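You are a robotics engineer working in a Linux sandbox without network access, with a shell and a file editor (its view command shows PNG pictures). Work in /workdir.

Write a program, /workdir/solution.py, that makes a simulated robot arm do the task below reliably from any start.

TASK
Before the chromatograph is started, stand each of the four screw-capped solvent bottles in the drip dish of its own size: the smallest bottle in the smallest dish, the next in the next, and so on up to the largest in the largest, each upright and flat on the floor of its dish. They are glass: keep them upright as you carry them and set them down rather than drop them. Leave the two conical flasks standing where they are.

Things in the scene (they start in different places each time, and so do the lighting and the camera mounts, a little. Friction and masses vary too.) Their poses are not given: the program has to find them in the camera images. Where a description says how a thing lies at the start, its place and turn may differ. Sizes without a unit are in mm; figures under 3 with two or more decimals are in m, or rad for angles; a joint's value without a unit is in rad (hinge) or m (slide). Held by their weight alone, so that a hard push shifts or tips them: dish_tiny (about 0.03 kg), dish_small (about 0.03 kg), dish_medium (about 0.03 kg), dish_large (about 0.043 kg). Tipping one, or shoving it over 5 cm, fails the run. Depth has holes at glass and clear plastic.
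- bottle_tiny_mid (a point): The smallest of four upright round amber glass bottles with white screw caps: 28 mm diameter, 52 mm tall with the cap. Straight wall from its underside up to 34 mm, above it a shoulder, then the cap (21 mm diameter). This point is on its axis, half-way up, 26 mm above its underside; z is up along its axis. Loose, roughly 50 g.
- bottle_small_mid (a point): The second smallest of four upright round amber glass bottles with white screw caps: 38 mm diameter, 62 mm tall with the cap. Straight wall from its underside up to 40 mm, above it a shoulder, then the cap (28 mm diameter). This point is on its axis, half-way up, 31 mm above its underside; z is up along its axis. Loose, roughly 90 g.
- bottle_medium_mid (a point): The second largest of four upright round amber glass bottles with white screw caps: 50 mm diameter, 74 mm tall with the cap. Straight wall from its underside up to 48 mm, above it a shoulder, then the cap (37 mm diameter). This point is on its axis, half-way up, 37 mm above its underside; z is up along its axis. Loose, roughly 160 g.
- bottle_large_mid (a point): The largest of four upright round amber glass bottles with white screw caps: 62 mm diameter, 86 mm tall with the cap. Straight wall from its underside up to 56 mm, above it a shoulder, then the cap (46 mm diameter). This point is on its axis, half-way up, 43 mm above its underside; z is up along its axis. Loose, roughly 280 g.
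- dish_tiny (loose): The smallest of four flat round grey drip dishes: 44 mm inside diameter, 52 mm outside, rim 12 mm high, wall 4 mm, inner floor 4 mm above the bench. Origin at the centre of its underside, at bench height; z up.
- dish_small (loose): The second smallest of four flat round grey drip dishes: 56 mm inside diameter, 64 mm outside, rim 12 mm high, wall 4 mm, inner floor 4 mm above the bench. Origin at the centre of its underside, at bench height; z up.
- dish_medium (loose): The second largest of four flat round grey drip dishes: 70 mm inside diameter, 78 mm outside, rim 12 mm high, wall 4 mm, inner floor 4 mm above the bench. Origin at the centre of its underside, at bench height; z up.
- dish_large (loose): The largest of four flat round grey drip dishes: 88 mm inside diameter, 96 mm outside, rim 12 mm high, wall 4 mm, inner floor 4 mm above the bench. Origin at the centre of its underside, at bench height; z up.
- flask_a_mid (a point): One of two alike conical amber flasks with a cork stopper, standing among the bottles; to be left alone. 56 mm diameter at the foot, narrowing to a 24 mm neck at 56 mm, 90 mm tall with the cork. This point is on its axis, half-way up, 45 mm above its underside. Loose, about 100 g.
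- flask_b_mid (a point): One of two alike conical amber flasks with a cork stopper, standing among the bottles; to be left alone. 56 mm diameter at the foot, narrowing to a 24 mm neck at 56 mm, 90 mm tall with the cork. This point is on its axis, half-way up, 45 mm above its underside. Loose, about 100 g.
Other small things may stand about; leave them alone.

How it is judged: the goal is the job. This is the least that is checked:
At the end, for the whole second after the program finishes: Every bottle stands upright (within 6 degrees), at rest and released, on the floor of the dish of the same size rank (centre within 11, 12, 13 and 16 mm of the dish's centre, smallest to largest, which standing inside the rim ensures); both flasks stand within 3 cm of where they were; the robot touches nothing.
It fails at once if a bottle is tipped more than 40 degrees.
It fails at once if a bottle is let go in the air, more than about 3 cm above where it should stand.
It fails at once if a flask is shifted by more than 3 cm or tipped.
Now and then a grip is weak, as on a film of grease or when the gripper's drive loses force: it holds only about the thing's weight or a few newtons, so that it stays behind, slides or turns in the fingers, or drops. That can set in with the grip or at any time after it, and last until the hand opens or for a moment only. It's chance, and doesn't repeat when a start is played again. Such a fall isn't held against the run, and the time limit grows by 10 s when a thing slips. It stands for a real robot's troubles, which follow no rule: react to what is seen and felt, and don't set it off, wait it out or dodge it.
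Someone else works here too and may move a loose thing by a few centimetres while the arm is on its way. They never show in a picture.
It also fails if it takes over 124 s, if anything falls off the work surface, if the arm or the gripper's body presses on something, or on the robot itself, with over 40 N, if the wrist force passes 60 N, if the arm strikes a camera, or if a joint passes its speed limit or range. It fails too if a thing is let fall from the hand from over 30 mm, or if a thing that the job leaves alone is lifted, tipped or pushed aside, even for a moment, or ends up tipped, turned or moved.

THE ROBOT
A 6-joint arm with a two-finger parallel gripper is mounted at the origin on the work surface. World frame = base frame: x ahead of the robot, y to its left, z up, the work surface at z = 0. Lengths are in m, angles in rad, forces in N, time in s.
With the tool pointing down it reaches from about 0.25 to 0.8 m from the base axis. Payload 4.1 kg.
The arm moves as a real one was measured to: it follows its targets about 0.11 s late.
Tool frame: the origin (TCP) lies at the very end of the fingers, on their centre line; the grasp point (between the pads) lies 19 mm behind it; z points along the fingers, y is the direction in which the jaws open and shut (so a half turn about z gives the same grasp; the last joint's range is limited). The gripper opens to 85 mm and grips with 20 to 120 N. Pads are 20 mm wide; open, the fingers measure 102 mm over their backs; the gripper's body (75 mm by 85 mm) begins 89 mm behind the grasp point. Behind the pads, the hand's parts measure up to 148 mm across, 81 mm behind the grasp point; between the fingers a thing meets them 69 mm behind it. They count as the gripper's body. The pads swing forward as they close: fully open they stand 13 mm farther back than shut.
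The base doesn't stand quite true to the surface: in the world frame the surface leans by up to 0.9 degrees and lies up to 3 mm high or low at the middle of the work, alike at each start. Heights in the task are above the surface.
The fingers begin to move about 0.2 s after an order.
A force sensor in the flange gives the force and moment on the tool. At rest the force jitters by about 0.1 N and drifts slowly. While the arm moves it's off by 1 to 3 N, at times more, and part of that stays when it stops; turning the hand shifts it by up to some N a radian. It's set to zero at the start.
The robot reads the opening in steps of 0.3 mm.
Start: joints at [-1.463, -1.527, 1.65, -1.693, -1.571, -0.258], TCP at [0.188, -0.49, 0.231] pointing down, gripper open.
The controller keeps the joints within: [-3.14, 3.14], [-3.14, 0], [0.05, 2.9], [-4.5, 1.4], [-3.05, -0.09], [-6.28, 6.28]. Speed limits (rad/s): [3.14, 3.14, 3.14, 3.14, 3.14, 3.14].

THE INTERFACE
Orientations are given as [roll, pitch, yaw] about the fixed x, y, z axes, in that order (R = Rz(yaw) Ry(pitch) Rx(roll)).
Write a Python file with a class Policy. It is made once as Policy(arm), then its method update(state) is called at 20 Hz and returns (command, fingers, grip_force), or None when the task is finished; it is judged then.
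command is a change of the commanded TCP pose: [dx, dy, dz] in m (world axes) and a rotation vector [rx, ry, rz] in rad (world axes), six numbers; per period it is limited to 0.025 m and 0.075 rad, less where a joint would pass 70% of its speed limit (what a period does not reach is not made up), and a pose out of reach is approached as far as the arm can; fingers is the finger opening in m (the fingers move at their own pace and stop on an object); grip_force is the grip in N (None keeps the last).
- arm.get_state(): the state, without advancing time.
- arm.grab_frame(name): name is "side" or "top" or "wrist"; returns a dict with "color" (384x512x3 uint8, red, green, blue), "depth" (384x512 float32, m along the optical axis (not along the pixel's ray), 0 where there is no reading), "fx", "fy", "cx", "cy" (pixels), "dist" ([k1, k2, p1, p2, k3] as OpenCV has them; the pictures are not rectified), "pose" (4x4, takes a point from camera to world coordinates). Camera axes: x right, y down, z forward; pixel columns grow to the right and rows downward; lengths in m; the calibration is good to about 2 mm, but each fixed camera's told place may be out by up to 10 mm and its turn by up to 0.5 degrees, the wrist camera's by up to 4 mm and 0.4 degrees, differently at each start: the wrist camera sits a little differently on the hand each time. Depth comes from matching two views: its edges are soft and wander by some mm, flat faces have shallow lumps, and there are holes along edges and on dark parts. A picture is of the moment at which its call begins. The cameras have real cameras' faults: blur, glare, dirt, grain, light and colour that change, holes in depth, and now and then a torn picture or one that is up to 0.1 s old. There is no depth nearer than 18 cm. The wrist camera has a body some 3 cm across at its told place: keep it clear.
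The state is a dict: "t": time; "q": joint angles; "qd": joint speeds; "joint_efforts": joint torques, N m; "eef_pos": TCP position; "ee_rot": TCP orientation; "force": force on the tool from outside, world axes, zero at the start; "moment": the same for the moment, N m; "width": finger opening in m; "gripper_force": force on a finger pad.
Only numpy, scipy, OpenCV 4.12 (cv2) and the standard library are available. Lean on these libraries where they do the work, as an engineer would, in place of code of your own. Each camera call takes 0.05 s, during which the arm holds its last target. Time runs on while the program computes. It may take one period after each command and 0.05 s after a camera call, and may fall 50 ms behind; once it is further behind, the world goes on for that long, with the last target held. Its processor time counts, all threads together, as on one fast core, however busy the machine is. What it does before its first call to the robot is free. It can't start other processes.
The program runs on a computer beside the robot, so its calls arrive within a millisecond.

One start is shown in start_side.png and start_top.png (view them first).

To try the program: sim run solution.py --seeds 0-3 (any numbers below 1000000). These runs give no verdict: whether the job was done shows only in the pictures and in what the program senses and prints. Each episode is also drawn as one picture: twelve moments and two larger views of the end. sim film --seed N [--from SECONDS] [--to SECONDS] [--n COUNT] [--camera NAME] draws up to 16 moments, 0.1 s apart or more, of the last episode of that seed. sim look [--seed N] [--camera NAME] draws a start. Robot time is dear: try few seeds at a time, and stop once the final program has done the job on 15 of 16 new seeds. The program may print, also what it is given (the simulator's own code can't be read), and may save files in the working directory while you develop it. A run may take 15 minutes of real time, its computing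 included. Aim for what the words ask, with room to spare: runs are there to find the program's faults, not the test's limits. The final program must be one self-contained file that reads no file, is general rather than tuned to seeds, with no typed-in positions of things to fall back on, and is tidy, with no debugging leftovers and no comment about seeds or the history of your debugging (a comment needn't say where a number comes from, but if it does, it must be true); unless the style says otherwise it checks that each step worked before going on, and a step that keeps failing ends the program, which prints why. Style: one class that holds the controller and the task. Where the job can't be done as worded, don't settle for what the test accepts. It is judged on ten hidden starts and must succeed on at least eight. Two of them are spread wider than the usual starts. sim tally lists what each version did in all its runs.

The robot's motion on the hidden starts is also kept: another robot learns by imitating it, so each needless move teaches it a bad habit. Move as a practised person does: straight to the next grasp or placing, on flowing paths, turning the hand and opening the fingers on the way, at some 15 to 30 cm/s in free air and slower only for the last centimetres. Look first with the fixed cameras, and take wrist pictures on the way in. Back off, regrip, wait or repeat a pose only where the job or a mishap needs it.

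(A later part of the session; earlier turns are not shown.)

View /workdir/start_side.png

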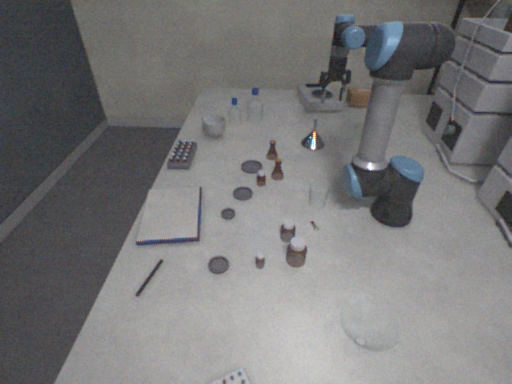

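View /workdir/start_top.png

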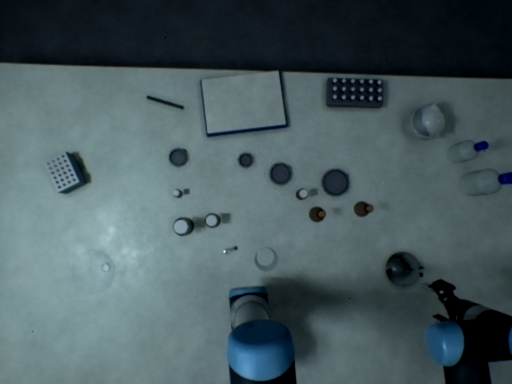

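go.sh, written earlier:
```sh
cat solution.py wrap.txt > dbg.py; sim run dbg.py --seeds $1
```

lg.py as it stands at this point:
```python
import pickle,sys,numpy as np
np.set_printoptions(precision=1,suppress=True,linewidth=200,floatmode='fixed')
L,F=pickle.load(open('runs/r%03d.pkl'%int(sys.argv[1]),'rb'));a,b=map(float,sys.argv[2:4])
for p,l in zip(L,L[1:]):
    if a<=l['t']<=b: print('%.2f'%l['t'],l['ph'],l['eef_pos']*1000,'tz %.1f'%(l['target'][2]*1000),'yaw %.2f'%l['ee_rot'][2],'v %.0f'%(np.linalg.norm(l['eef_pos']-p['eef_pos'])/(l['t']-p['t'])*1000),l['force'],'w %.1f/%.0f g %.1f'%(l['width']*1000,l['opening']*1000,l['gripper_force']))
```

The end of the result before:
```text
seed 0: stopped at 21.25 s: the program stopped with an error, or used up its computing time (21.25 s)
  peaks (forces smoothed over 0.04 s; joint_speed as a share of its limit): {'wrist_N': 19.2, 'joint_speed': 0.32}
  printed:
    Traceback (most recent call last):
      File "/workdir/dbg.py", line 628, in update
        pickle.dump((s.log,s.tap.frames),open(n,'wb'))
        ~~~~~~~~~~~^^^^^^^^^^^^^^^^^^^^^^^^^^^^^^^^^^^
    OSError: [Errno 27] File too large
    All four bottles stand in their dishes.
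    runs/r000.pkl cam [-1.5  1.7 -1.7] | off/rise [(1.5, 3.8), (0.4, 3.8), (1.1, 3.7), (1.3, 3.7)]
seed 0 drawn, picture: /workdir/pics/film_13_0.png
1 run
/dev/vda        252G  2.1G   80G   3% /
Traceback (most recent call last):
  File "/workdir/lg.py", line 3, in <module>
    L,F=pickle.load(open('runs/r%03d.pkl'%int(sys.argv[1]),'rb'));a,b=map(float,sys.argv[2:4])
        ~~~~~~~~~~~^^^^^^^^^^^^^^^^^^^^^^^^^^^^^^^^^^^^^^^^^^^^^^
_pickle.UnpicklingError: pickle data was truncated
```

```bash
cd /workdir; rm runs/*; python3 - <<'E'
s=open('wrap.txt').read()
s=s.replace("n='runs/r%03d.pkl'%len(os.listdir('runs'))","n='runs/%05d'%int(s.tap.frames[2]['pose'][0,3]*1e7%1e5); os.makedirs(n,exist_ok=True)")
s=s.replace("pickle.dump((s.log,s.tap.frames),open(n,'wb'))","pickle.dump(s.log,open(n+'/log','wb'))\n            for i in range(0,len(s.tap.frames),10): pickle.dump(s.tap.frames[i:i+10],open(n+'/f%03d'%i,'wb'))")
open('wrap.txt','w').write(s)
s=open('lg.py').read().replace("L,F=pickle.load(open('runs/r%03d.pkl'%int(sys.argv[1]),'rb'))","L=pickle.load(open('runs/%s/log'%sys.argv[1],'rb'))");open('lg.py','w').write(s)
E
sh go.sh 1; python3 lg.py $(ls runs) 0 10
```

View /workdir/pics/film_13_0.png

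```text
seed 1: ran (23.85 s)
  peaks (forces smoothed over 0.04 s; joint_speed as a share of its limit): {'wrist_N': 18.79, 'joint_speed': 0.28}
  printed:
    All four bottles stand in their dishes.
    runs/74607 cam [-0.8 -2.2 -1.4] | off/rise [(0.3, 3.0), (1.9, 3.8), (1.8, 3.8), (0.3, 3.7)]
seed 1 drawn, picture: /workdir/pics/film_14_1.png
1 run
0.30 pick/travel [ 187.8 -490.2  231.2] tz 230.2 yaw -1.20 v 0 [-0.2 -0.2  0.1] w 85.3/85 g 0.0
0.40 pick/travel [ 188.2 -489.8  231.0] tz 228.7 yaw -1.20 v 6 [-0.1 -0.2  0.1] w 85.3/85 g 0.0
0.45 pick/travel [ 189.1 -488.8  230.7] tz 226.4 yaw -1.20 v 28 [-0.9 -0.3  0.9] w 85.3/53 g 0.0
0.55 pick/travel [ 193.4 -484.1  229.2] tz 223.2 yaw -1.19 v 66 [-0.8 -0.7  0.6] w 85.1/53 g 0.0
0.60 pick/travel [ 196.8 -480.5  228.0] tz 219.4 yaw -1.18 v 101 [-1.0 -1.3  0.1] w 85.1/53 g 0.0
0.70 pick/travel [ 207.3 -469.0  224.3] tz 215.2 yaw -1.15 v 160 [-1.1 -1.0 -0.9] w 85.1/53 g 0.0
0.75 pick/travel [ 213.2 -462.7  222.2] tz 212.2 yaw -1.13 v 177 [-1.3 -0.7 -1.2] w 79.2/53 g 0.0
0.80 pick/travel [ 221.8 -453.4  219.1] tz 209.1 yaw -1.11 v 262 [-0.1 -0.6 -0.2] w 71.7/53 g 0.0
0.85 pick/travel [ 231.2 -443.1  215.8] tz 205.9 yaw -1.08 v 285 [ 0.1  0.1 -0.2] w 64.0/53 g 0.0
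0.90 pick/travel [ 240.2 -433.2  212.6] tz 202.6 yaw -1.05 v 277 [0.6 1.1 0.3] w 56.5/53 g 0.0
0.95 pick/travel [ 249.2 -423.3  209.4] tz 199.3 yaw -1.03 v 274 [0.5 0.9 0.1] w 53.2/53 g 0.0
1.00 pick/travel [ 258.2 -413.4  206.2] tz 196.1 yaw -1.00 v 276 [ 0.2 -0.0  1.2] w 52.9/53 g 0.0
1.05 pick/travel [ 267.4 -403.5  203.0] tz 192.8 yaw -0.97 v 278 [0.1 0.3 0.5] w 52.9/53 g 0.0
1.10 pick/travel [ 276.5 -393.4  199.7] tz 189.5 yaw -0.95 v 279 [ 0.2  0.7 -0.4] w 52.9/53 g 0.0
1.15 pick/travel [ 285.7 -383.4  196.4] tz 186.2 yaw -0.92 v 280 [ 0.1  0.7 -1.5] w 52.9/53 g 0.0
1.20 pick/travel [ 294.8 -373.3  193.2] tz 183.0 yaw -0.89 v 280 [ 0.8  1.1 -0.1] w 52.9/53 g 0.0
1.25 pick/travel [ 304.0 -363.3  189.9] tz 179.7 yaw -0.87 v 280 [1.1 0.9 0.7] w 52.9/53 g 0.0
1.30 pick/travel [ 313.2 -353.2  186.6] tz 176.4 yaw -0.84 v 280 [0.6 1.4 1.5] w 52.9/53 g 0.0
1.35 pick/travel [ 322.3 -343.2  183.3] tz 173.1 yaw -0.81 v 280 [0.8 1.3 0.2] w 52.9/53 g 0.0
1.40 pick/travel [ 331.5 -333.1  180.1] tz 169.9 yaw -0.79 v 280 [ 1.8  1.2 -0.3] w 52.9/53 g 0.0
1.45 pick/travel [ 340.6 -323.1  176.8] tz 166.6 yaw -0.76 v 280 [ 2.2  2.4 -0.4] w 52.9/53 g 0.0
1.50 pick/travel [ 349.8 -313.0  173.5] tz 163.3 yaw -0.73 v 280 [ 1.3  1.7 -0.5] w 52.9/53 g 0.0
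1.55 pick/travel [ 359.0 -303.0  170.2] tz 160.0 yaw -0.71 v 280 [1.3 2.5 0.0] w 52.9/53 g 0.0
1.60 pick/travel [ 368.1 -292.9  166.9] tz 156.8 yaw -0.68 v 280 [ 0.9  2.6 -0.6] w 52.9/53 g 0.0
1.65 pick/travel [ 377.3 -282.9  163.7] tz 153.5 yaw -0.65 v 280 [ 1.0  2.8 -0.4] w 52.9/53 g 0.0
1.70 pick/travel [ 386.5 -272.9  160.5] tz 150.2 yaw -0.63 v 279 [ 0.8  1.5 -0.3] w 52.9/53 g 0.0
1.75 pick/travel [ 395.6 -262.8  157.1] tz 146.9 yaw -0.60 v 280 [ 1.0  2.3 -0.6] w 52.9/53 g 0.0
1.80 pick/travel [ 404.8 -252.7  153.9] tz 143.7 yaw -0.57 v 280 [0.9 3.0 0.6] w 52.9/53 g 0.0
1.85 pick/travel [ 414.0 -242.7  150.6] tz 140.4 yaw -0.55 v 280 [2.1 3.0 1.5] w 52.9/53 g 0.0
1.90 pick/travel [ 423.1 -232.6  147.3] tz 135.5 yaw -0.52 v 280 [2.5 2.4 0.5] w 52.9/53 g 0.0
2.00 pick/travel [ 438.2 -215.7  141.8] tz 130.6 yaw -0.48 v 233 [0.5 1.7 0.5] w 52.9/53 g 0.0
2.05 pick/travel [ 446.0 -207.6  139.2] tz 125.4 yaw -0.45 v 231 [0.4 1.0 0.6] w 52.9/53 g 0.0
2.15 pick/travel [ 464.3 -187.3  132.6] tz 119.9 yaw -0.40 v 281 [ 0.9  3.8 -0.2] w 52.9/53 g 0.0
2.20 pick/travel [ 473.2 -178.6  129.5] tz 112.2 yaw -0.38 v 257 [ 0.9  2.6 -0.2] w 52.9/53 g 0.0
2.30 pick/travel [ 493.5 -160.8  122.2] tz 101.7 yaw -0.33 v 280 [1.7 4.1 0.8] w 52.9/53 g 0.0
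2.35 pick/travel [ 502.4 -154.5  118.1] tz 89.4 yaw -0.31 v 233 [1.7 4.2 1.6] w 52.9/53 g 0.0
2.45 pick/travel [ 518.4 -144.4  105.6] tz 75.8 yaw -0.28 v 227 [2.3 4.0 0.6] w 52.9/53 g 0.0
2.50 pick/travel [ 523.7 -142.0   98.8] tz 63.5 yaw -0.27 v 179 [2.4 4.7 1.8] w 52.9/53 g 0.0
2.60 pick/travel [ 529.0 -139.1   80.9] tz 53.6 yaw -0.26 v 189 [ 1.8  4.8 -0.2] w 52.9/53 g 0.0
2.65 pick [ 530.3 -138.8   73.4] tz 53.6 yaw -0.26 v 153 [2.5 4.1 2.0] w 52.9/0 g 0.0
2.70 pick/wait [ 530.8 -138.6   64.4] tz 48.7 yaw -0.26 v 178 [ 2.0  4.1 -0.8] w 52.9/0 g 0.0
2.80 pick/wait [ 530.6 -138.2   55.0] tz 45.1 yaw -0.26 v 95 [1.8 4.6 0.3] w 52.9/0 g 0.0
2.85 pick/wait [ 531.0 -138.4   52.4] tz 42.7 yaw -0.26 v 53 [2.3 3.8 1.2] w 52.9/0 g 0.0
2.90 pick/wait [ 531.0 -138.3   49.0] tz 41.3 yaw -0.26 v 67 [ 1.2  4.4 -0.2] w 47.0/0 g 0.0
2.95 pick/wait [ 531.0 -138.3   46.0] tz 40.7 yaw -0.26 v 61 [1.2 3.9 0.1] w 39.6/0 g 0.0
3.00 pick/wait [ 531.1 -138.3   43.6] tz 40.6 yaw -0.26 v 48 [ 1.5  3.7 -0.2] w 32.1/0 g 0.0
3.05 pick/wait [ 531.0 -138.2   42.0] tz 40.6 yaw -0.26 v 32 [2.4 4.0 0.1] w 24.7/0 g 0.0
3.10 place/travel [ 531.1 -138.3   41.3] tz 41.0 yaw -0.26 v 14 [-0.1  6.4 17.8] w 17.5/0 g 29.7
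3.15 place/travel [ 531.5 -138.4   41.4] tz 42.1 yaw -0.26 v 9 [ 0.8  5.8 10.9] w 17.5/0 g 31.2
3.20 place/travel [ 531.5 -138.4   41.5] tz 43.9 yaw -0.26 v 2 [1.3 5.3 7.2] w 17.5/0 g 30.9
3.25 place/travel [ 531.2 -138.3   41.7] tz 46.8 yaw -0.26 v 7 [ 2.7  4.5 -1.2] w 17.5/0 g 30.3
3.30 place/travel [ 531.0 -138.2   42.5] tz 50.7 yaw -0.26 v 16 [ 1.4  3.7 -1.0] w 17.5/0 g 30.3
3.35 place/travel [ 531.0 -138.2   44.3] tz 54.9 yaw -0.26 v 36 [ 1.3  3.7 -1.4] w 17.5/0 g 30.3
3.40 place/travel [ 531.0 -138.2   47.0] tz 58.7 yaw -0.26 v 55 [ 1.6  3.5 -0.6] w 17.5/0 g 30.3
3.45 place/travel [ 531.4 -137.9   50.6] tz 61.8 yaw -0.26 v 71 [ 1.5  4.1 -0.6] w 17.5/0 g 30.3
3.50 place/travel [ 532.5 -137.2   54.4] tz 64.2 yaw -0.25 v 81 [ 1.8  4.1 -2.1] w 17.5/0 g 30.3
3.55 place/travel [ 534.7 -135.8   58.0] tz 65.5 yaw -0.25 v 89 [ 1.7  4.2 -1.0] w 17.5/0 g 30.3
3.60 place/travel [ 538.1 -133.4   61.1] tz 65.8 yaw -0.24 v 103 [ 1.3  2.9 -1.2] w 17.5/0 g 30.3
3.65 place/travel [ 542.9 -130.1   63.3] tz 65.8 yaw -0.24 v 125 [ 0.3  3.4 -0.7] w 17.5/0 g 30.3
3.70 place/travel [ 549.0 -125.6   64.8] tz 65.8 yaw -0.23 v 154 [ 1.0  3.2 -1.4] w 17.5/0 g 30.3
3.75 place/travel [ 556.1 -120.3   65.5] tz 65.8 yaw -0.21 v 179 [ 2.4  4.0 -0.9] w 17.5/0 g 30.3
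3.80 place/travel [ 563.9 -114.1   65.8] tz 65.8 yaw -0.20 v 197 [ 2.2  4.2 -0.8] w 17.5/0 g 30.3
3.85 place/travel [ 571.9 -107.5   65.8] tz 65.8 yaw -0.19 v 209 [ 2.3  4.0 -0.8] w 17.5/0 g 30.3
3.90 place/travel [ 579.9 -100.4   65.8] tz 65.8 yaw -0.17 v 215 [ 1.0  3.9 -0.8] w 17.5/0 g 30.3
3.95 place/travel [587.8 -92.9  65.8] tz 65.8 yaw -0.15 v 217 [ 0.6  3.7 -2.1] w 17.5/0 g 30.3
4.00 place/travel [595.4 -85.1  65.8] tz 65.8 yaw -0.14 v 218 [ 1.8  4.7 -1.5] w 17.5/0 g 30.3
4.05 place/travel [602.6 -76.9  65.8] tz 65.8 yaw -0.12 v 218 [ 2.0  4.5 -0.4] w 17.5/0 g 30.3
4.10 place/travel [609.2 -68.2  65.8] tz 65.8 yaw -0.10 v 218 [ 1.8  4.4 -0.9] w 17.5/0 g 30.3
4.20 place/travel [618.8 -52.8  65.7] tz 65.8 yaw -0.07 v 182 [ 1.2  2.3 -0.5] w 17.5/0 g 30.3
4.25 place/travel [622.4 -44.8  65.7] tz 65.7 yaw -0.06 v 175 [ 1.1  1.6 -0.8] w 17.5/0 g 30.3
4.35 place/travel [628.6 -24.0  65.8] tz 65.5 yaw -0.02 v 217 [ 2.0  4.4 -0.4] w 17.5/0 g 30.3
4.40 place/travel [629.8 -14.6  65.7] tz 65.3 yaw -0.01 v 189 [2.6 3.1 0.4] w 17.5/0 g 30.3
4.50 place/travel [629.2   6.3  65.4] tz 65.1 yaw 0.03 v 209 [2.8 4.6 0.3] w 17.5/0 g 30.3
4.55 place/travel [627.6  14.8  65.3] tz 65.1 yaw 0.04 v 174 [3.8 4.6 0.2] w 17.5/0 g 30.3
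4.65 place/travel [622.0  32.7  65.1] tz 65.2 yaw 0.07 v 187 [ 2.5  4.3 -0.5] w 17.5/0 g 30.3
4.70 place/travel [619.0  39.7  65.1] tz 65.1 yaw 0.08 v 153 [ 2.8  3.5 -1.2] w 17.5/0 g 30.3
4.80 place/travel [611.4  54.2  65.1] tz 64.6 yaw 0.10 v 163 [ 2.6  5.7 -0.2] w 17.5/0 g 30.3
4.85 place/travel [608.1  59.7  65.1] tz 62.6 yaw 0.11 v 128 [2.9 4.1 0.1] w 17.5/0 g 30.3
4.95 place/travel [601.0  70.4  64.7] tz 59.4 yaw 0.12 v 128 [ 1.7  4.8 -0.7] w 17.5/0 g 30.3
5.00 place/travel [598.6  73.8  63.9] tz 55.3 yaw 0.13 v 86 [1.0 4.8 0.5] w 17.5/0 g 30.3
5.10 place/travel [594.4  79.2  60.4] tz 51.1 yaw 0.14 v 77 [ 1.9  6.6 -0.0] w 17.5/0 g 30.3
5.15 place/touch_down [593.6  80.5  58.4] tz 49.0 yaw 0.14 v 51 [1.7 6.0 1.2] w 17.5/0 g 30.3
5.20 place/touch_down [593.0  81.3  55.2] tz 47.5 yaw 0.14 v 66 [ 1.8  6.2 -0.1] w 17.5/0 g 30.3
5.25 place/touch_down [592.6  81.7  52.1] tz 46.4 yaw 0.14 v 64 [ 1.2  6.3 -1.1] w 17.5/0 g 30.3
5.30 place/touch_down [592.5  81.8  49.7] tz 45.6 yaw 0.14 v 47 [ 1.3  5.4 -0.2] w 17.5/0 g 30.3
5.35 place/touch_down [592.4  81.9  48.0] tz 45.1 yaw 0.14 v 35 [ 1.5  5.1 -0.3] w 17.5/0 g 30.3
5.40 place/touch_down [592.4  81.9  46.7] tz 44.7 yaw 0.14 v 25 [1.7 5.1 0.2] w 17.5/0 g 30.3
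5.45 place/touch_down [592.4  82.0  45.8] tz 44.3 yaw 0.14 v 17 [ 1.2  4.9 -0.0] w 17.5/0 g 30.3
5.50 place/touch_down [592.4  82.0  45.2] tz 43.9 yaw 0.14 v 12 [ 1.4  5.1 -0.1] w 17.5/0 g 30.3
5.55 place/release/wait [592.4  82.0  44.8] tz 44.8 yaw 0.14 v 10 [1.5 6.1 3.8] w 17.5/53 g 30.7
5.60 place/release/wait [592.7  82.0  44.7] tz 44.8 yaw 0.14 v 5 [0.1 6.5 6.8] w 17.5/53 g 30.8
5.65 place/release/wait [592.6  82.0  44.8] tz 44.8 yaw 0.14 v 2 [0.4 6.0 2.9] w 17.5/53 g 30.6
5.70 place/release/wait [592.5  82.0  44.8] tz 44.8 yaw 0.14 v 2 [0.9 5.8 1.6] w 17.5/53 g 30.4
5.75 place/release/wait [592.5  82.0  44.8] tz 44.8 yaw 0.14 v 1 [1.1 5.9 1.3] w 17.5/53 g 30.4
5.80 place/release/wait [592.4  82.0  44.8] tz 44.8 yaw 0.14 v 2 [1.2 5.4 0.6] w 23.4/53 g 0.0
5.85 pick/travel [592.4  82.0  44.8] tz 46.3 yaw 0.14 v 0 [1.1 5.5 0.6] w 30.8/53 g 0.0
5.95 pick/travel [592.4  82.0  44.8] tz 50.7 yaw 0.14 v 1 [0.9 5.5 0.1] w 45.7/53 g 0.0
6.00 pick/travel [592.3  82.0  45.4] tz 58.4 yaw 0.14 v 12 [ 0.3  4.9 -0.2] w 52.4/53 g 0.0
6.10 pick/travel [592.4  82.0  49.4] tz 70.0 yaw 0.14 v 41 [ 1.5  6.1 -1.3] w 52.9/53 g 0.0
6.15 pick/travel [592.1  82.0  53.0] tz 84.0 yaw 0.14 v 70 [ 1.3  6.0 -2.3] w 52.9/60 g 0.0
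6.25 pick/travel [592.6  81.9  66.1] tz 95.9 yaw 0.14 v 131 [ 1.7  6.5 -0.6] w 52.9/60 g 0.0
6.30 pick/travel [592.0  81.6  73.3] tz 104.8 yaw 0.14 v 145 [ 1.9  6.8 -2.6] w 52.9/60 g 0.0
6.40 pick/travel [591.1  78.0  91.0] tz 110.1 yaw 0.13 v 181 [2.1 8.0 0.9] w 52.9/60 g 0.0
6.45 pick/travel [588.8  73.8  97.1] tz 111.7 yaw 0.13 v 156 [ 3.1  8.2 -0.7] w 58.9/60 g 0.0
6.55 pick/travel [582.1  58.2 107.4] tz 109.9 yaw 0.10 v 198 [2.8 9.1 1.0] w 59.9/60 g 0.0
6.60 pick/travel [577.7  48.7 109.7] tz 103.9 yaw 0.08 v 215 [2.7 7.9 0.2] w 59.9/60 g 0.0
6.70 pick/travel [567.6  26.3 110.0] tz 94.4 yaw 0.05 v 245 [0.2 3.9 1.3] w 59.9/60 g 0.0
6.75 pick/travel [564.2  18.3 107.9] tz 82.0 yaw 0.03 v 179 [2.0 5.1 2.1] w 59.9/60 g 0.0
6.85 pick/travel [558.2   6.2  97.5] tz 70.1 yaw 0.01 v 170 [0.9 5.0 0.5] w 59.9/60 g 0.0
6.90 pick/travel [557.5   3.5  91.2] tz 60.6 yaw 0.01 v 137 [1.9 4.4 1.4] w 59.9/60 g 0.0
7.00 pick [556.1   1.9  74.8] tz 60.6 yaw 0.00 v 166 [1.8 4.7 0.1] w 59.9/0 g 0.0
7.05 pick/wait [556.3   1.7  68.7] tz 54.0 yaw 0.00 v 121 [ 2.9  4.6 -1.2] w 59.9/0 g 0.0
7.15 pick/wait [556.2   1.8  61.6] tz 51.2 yaw 0.00 v 71 [1.4 5.5 1.0] w 59.9/0 g 0.0
7.20 pick/wait [556.6   1.9  58.7] tz 49.3 yaw 0.00 v 59 [1.5 4.6 0.7] w 59.9/0 g 0.0
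7.25 pick/wait [556.7   2.0  55.1] tz 48.4 yaw 0.00 v 72 [ 1.0  5.1 -0.5] w 54.0/0 g 0.0
7.30 pick/wait [556.7   2.1  52.2] tz 48.2 yaw 0.00 v 58 [ 1.4  4.7 -0.8] w 46.5/0 g 0.0
7.35 pick/wait [556.8   2.1  50.1] tz 48.2 yaw 0.00 v 41 [ 1.4  4.4 -0.0] w 39.1/0 g 0.0
7.40 pick/wait [556.9   2.2  49.0] tz 48.2 yaw 0.00 v 24 [2.1 4.7 0.1] w 31.6/0 g 0.0
7.45 place/travel [557.1   2.1  48.7] tz 48.5 yaw 0.00 v 8 [ 0.2  5.1 10.4] w 25.2/0 g 31.3
7.50 place/travel [557.4   2.1  48.8] tz 49.6 yaw 0.00 v 6 [-0.5  5.7  8.8] w 25.2/0 g 31.2
7.55 place/travel [557.4   2.1  48.9] tz 51.5 yaw 0.00 v 2 [0.6 5.2 4.1] w 25.2/0 g 30.9
7.60 place/travel [557.1   2.2  49.1] tz 54.3 yaw 0.00 v 6 [ 1.4  5.5 -1.5] w 25.2/0 g 30.4
7.65 place/travel [556.9   2.2  49.9] tz 58.2 yaw 0.00 v 17 [ 1.9  4.5 -1.6] w 25.2/0 g 30.4
7.70 place/travel [556.9   2.2  51.7] tz 62.4 yaw 0.00 v 36 [ 2.1  4.9 -1.6] w 25.2/0 g 30.4
7.75 place/travel [556.8   2.3  54.5] tz 66.1 yaw 0.00 v 55 [ 2.3  4.0 -0.9] w 25.2/0 g 30.4
7.80 place/travel [556.5   2.6  58.0] tz 69.2 yaw 0.00 v 71 [ 1.9  4.5 -0.8] w 25.2/0 g 30.4
7.85 place/travel [555.7   3.5  61.8] tz 71.5 yaw 0.01 v 80 [ 2.0  5.0 -1.3] w 25.2/0 g 30.4
7.90 place/travel [553.9   5.4  65.4] tz 72.8 yaw 0.01 v 88 [ 2.2  4.2 -1.1] w 25.2/0 g 30.4
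7.95 place/travel [551.2   8.5  68.3] tz 73.0 yaw 0.02 v 102 [ 3.7  3.6 -0.1] w 25.2/0 g 30.4
8.00 place/travel [547.6  13.0  70.6] tz 73.0 yaw 0.02 v 124 [ 2.3  4.3 -0.5] w 25.2/0 g 30.4
8.05 place/travel [543.2  19.0  72.0] tz 73.0 yaw 0.04 v 152 [ 1.2  5.0 -1.3] w 25.2/0 g 30.4
8.10 place/travel [538.3  26.4  72.6] tz 72.9 yaw 0.05 v 179 [ 1.5  4.1 -0.5] w 25.2/0 g 30.4
8.15 place/travel [533.4  35.0  72.8] tz 72.8 yaw 0.07 v 196 [ 1.8  4.3 -0.8] w 25.2/0 g 30.4
8.25 place/travel [526.1  50.7  72.9] tz 72.7 yaw 0.10 v 173 [ 0.6  3.7 -1.0] w 25.2/0 g 30.4
8.30 place/travel [523.6  59.0  72.8] tz 72.6 yaw 0.11 v 174 [ 1.4  3.3 -0.7] w 25.2/0 g 30.4
8.40 place/travel [519.6  80.3  72.7] tz 72.6 yaw 0.15 v 216 [ 1.7  4.7 -0.9] w 25.2/0 g 30.4
8.45 place/travel [518.9  89.9  72.7] tz 72.5 yaw 0.17 v 193 [ 1.7  4.1 -1.5] w 25.2/0 g 30.4
8.55 place/travel [519.2 111.0  72.6] tz 72.4 yaw 0.21 v 211 [ 0.8  5.5 -0.3] w 25.2/0 g 30.4
8.60 place/travel [519.9 119.9  72.5] tz 72.4 yaw 0.22 v 178 [ 0.3  5.8 -1.6] w 25.2/0 g 30.4
8.70 place/travel [522.6 138.3  72.5] tz 72.3 yaw 0.25 v 186 [ 1.1  5.1 -1.3] w 25.2/0 g 30.4
8.75 place/travel [523.9 145.8  72.4] tz 72.2 yaw 0.27 v 152 [ 1.0  5.2 -1.0] w 25.2/0 g 30.4
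8.85 place/travel [527.0 161.2  72.3] tz 70.8 yaw 0.29 v 156 [ 1.4  5.8 -0.5] w 25.2/0 g 30.4
8.90 place/travel [528.4 167.2  72.2] tz 68.1 yaw 0.30 v 124 [ 0.5  4.8 -1.3] w 25.2/0 g 30.4
9.00 place/travel [530.9 178.5  71.1] tz 64.4 yaw 0.32 v 116 [ 1.2  6.1 -0.7] w 25.2/0 g 30.4
9.05 place/travel [531.7 182.1  69.9] tz 60.1 yaw 0.33 v 78 [ 2.0  6.5 -0.1] w 25.2/0 g 30.4
9.15 place/travel [532.7 187.1  65.7] tz 56.7 yaw 0.34 v 67 [1.6 6.2 0.2] w 25.2/0 g 30.4
9.20 place/touch_down [533.1 188.1  63.3] tz 55.2 yaw 0.34 v 52 [1.6 6.8 0.3] w 25.2/0 g 30.4
9.25 place/touch_down [533.2 188.7  60.3] tz 54.1 yaw 0.34 v 62 [ 1.5  6.9 -1.0] w 25.2/0 g 30.4
9.30 place/touch_down [533.2 188.9  57.6] tz 53.3 yaw 0.34 v 55 [ 1.3  7.4 -1.2] w 25.2/0 g 30.4
9.35 place/touch_down [533.2 189.0  55.7] tz 52.8 yaw 0.34 v 39 [ 1.0  6.5 -0.7] w 25.2/0 g 30.4
9.40 place/touch_down [533.3 189.0  54.3] tz 52.5 yaw 0.34 v 26 [ 0.8  6.5 -1.5] w 25.2/0 g 30.4
9.45 place/touch_down [533.3 189.1  53.5] tz 52.1 yaw 0.34 v 17 [ 1.3  6.0 -0.8] w 25.2/0 g 30.4
9.50 place/touch_down [533.4 189.1  52.9] tz 51.7 yaw 0.34 v 12 [ 1.6  6.1 -0.8] w 25.2/0 g 30.4
9.55 place/touch_down [533.4 189.1  52.4] tz 51.3 yaw 0.34 v 9 [ 1.5  6.7 -0.6] w 25.2/0 g 30.4
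9.60 place/release/wait [533.4 189.1  52.0] tz 52.0 yaw 0.34 v 8 [1.2 7.3 4.5] w 25.2/60 g 30.8
9.65 place/release/wait [533.7 189.2  52.0] tz 52.0 yaw 0.34 v 5 [-0.5  6.8  8.4] w 25.2/60 g 31.1
9.70 place/release/wait [533.6 189.2  52.1] tz 52.0 yaw 0.34 v 1 [0.7 6.8 3.8] w 25.2/60 g 30.7
9.75 place/release/wait [533.6 189.1  52.1] tz 52.0 yaw 0.34 v 2 [1.1 6.8 2.4] w 25.2/60 g 30.6
9.80 place/release/wait [533.5 189.1  52.1] tz 52.0 yaw 0.34 v 1 [0.8 6.6 1.8] w 25.2/60 g 30.6
9.85 place/release/wait [533.4 189.1  52.0] tz 52.0 yaw 0.34 v 2 [0.7 6.5 1.0] w 31.1/60 g 0.0
9.90 pick/travel [533.4 189.1  52.0] tz 52.8 yaw 0.34 v 0 [0.9 6.4 0.9] w 38.6/60 g 0.0
9.95 pick/travel [533.4 189.1  52.1] tz 54.7 yaw 0.34 v 1 [0.8 6.5 0.6] w 46.0/60 g 0.0
10.00 pick/travel [533.4 189.1  52.3] tz 58.0 yaw 0.34 v 6 [1.1 6.6 0.1] w 53.5/60 g 0.0
```

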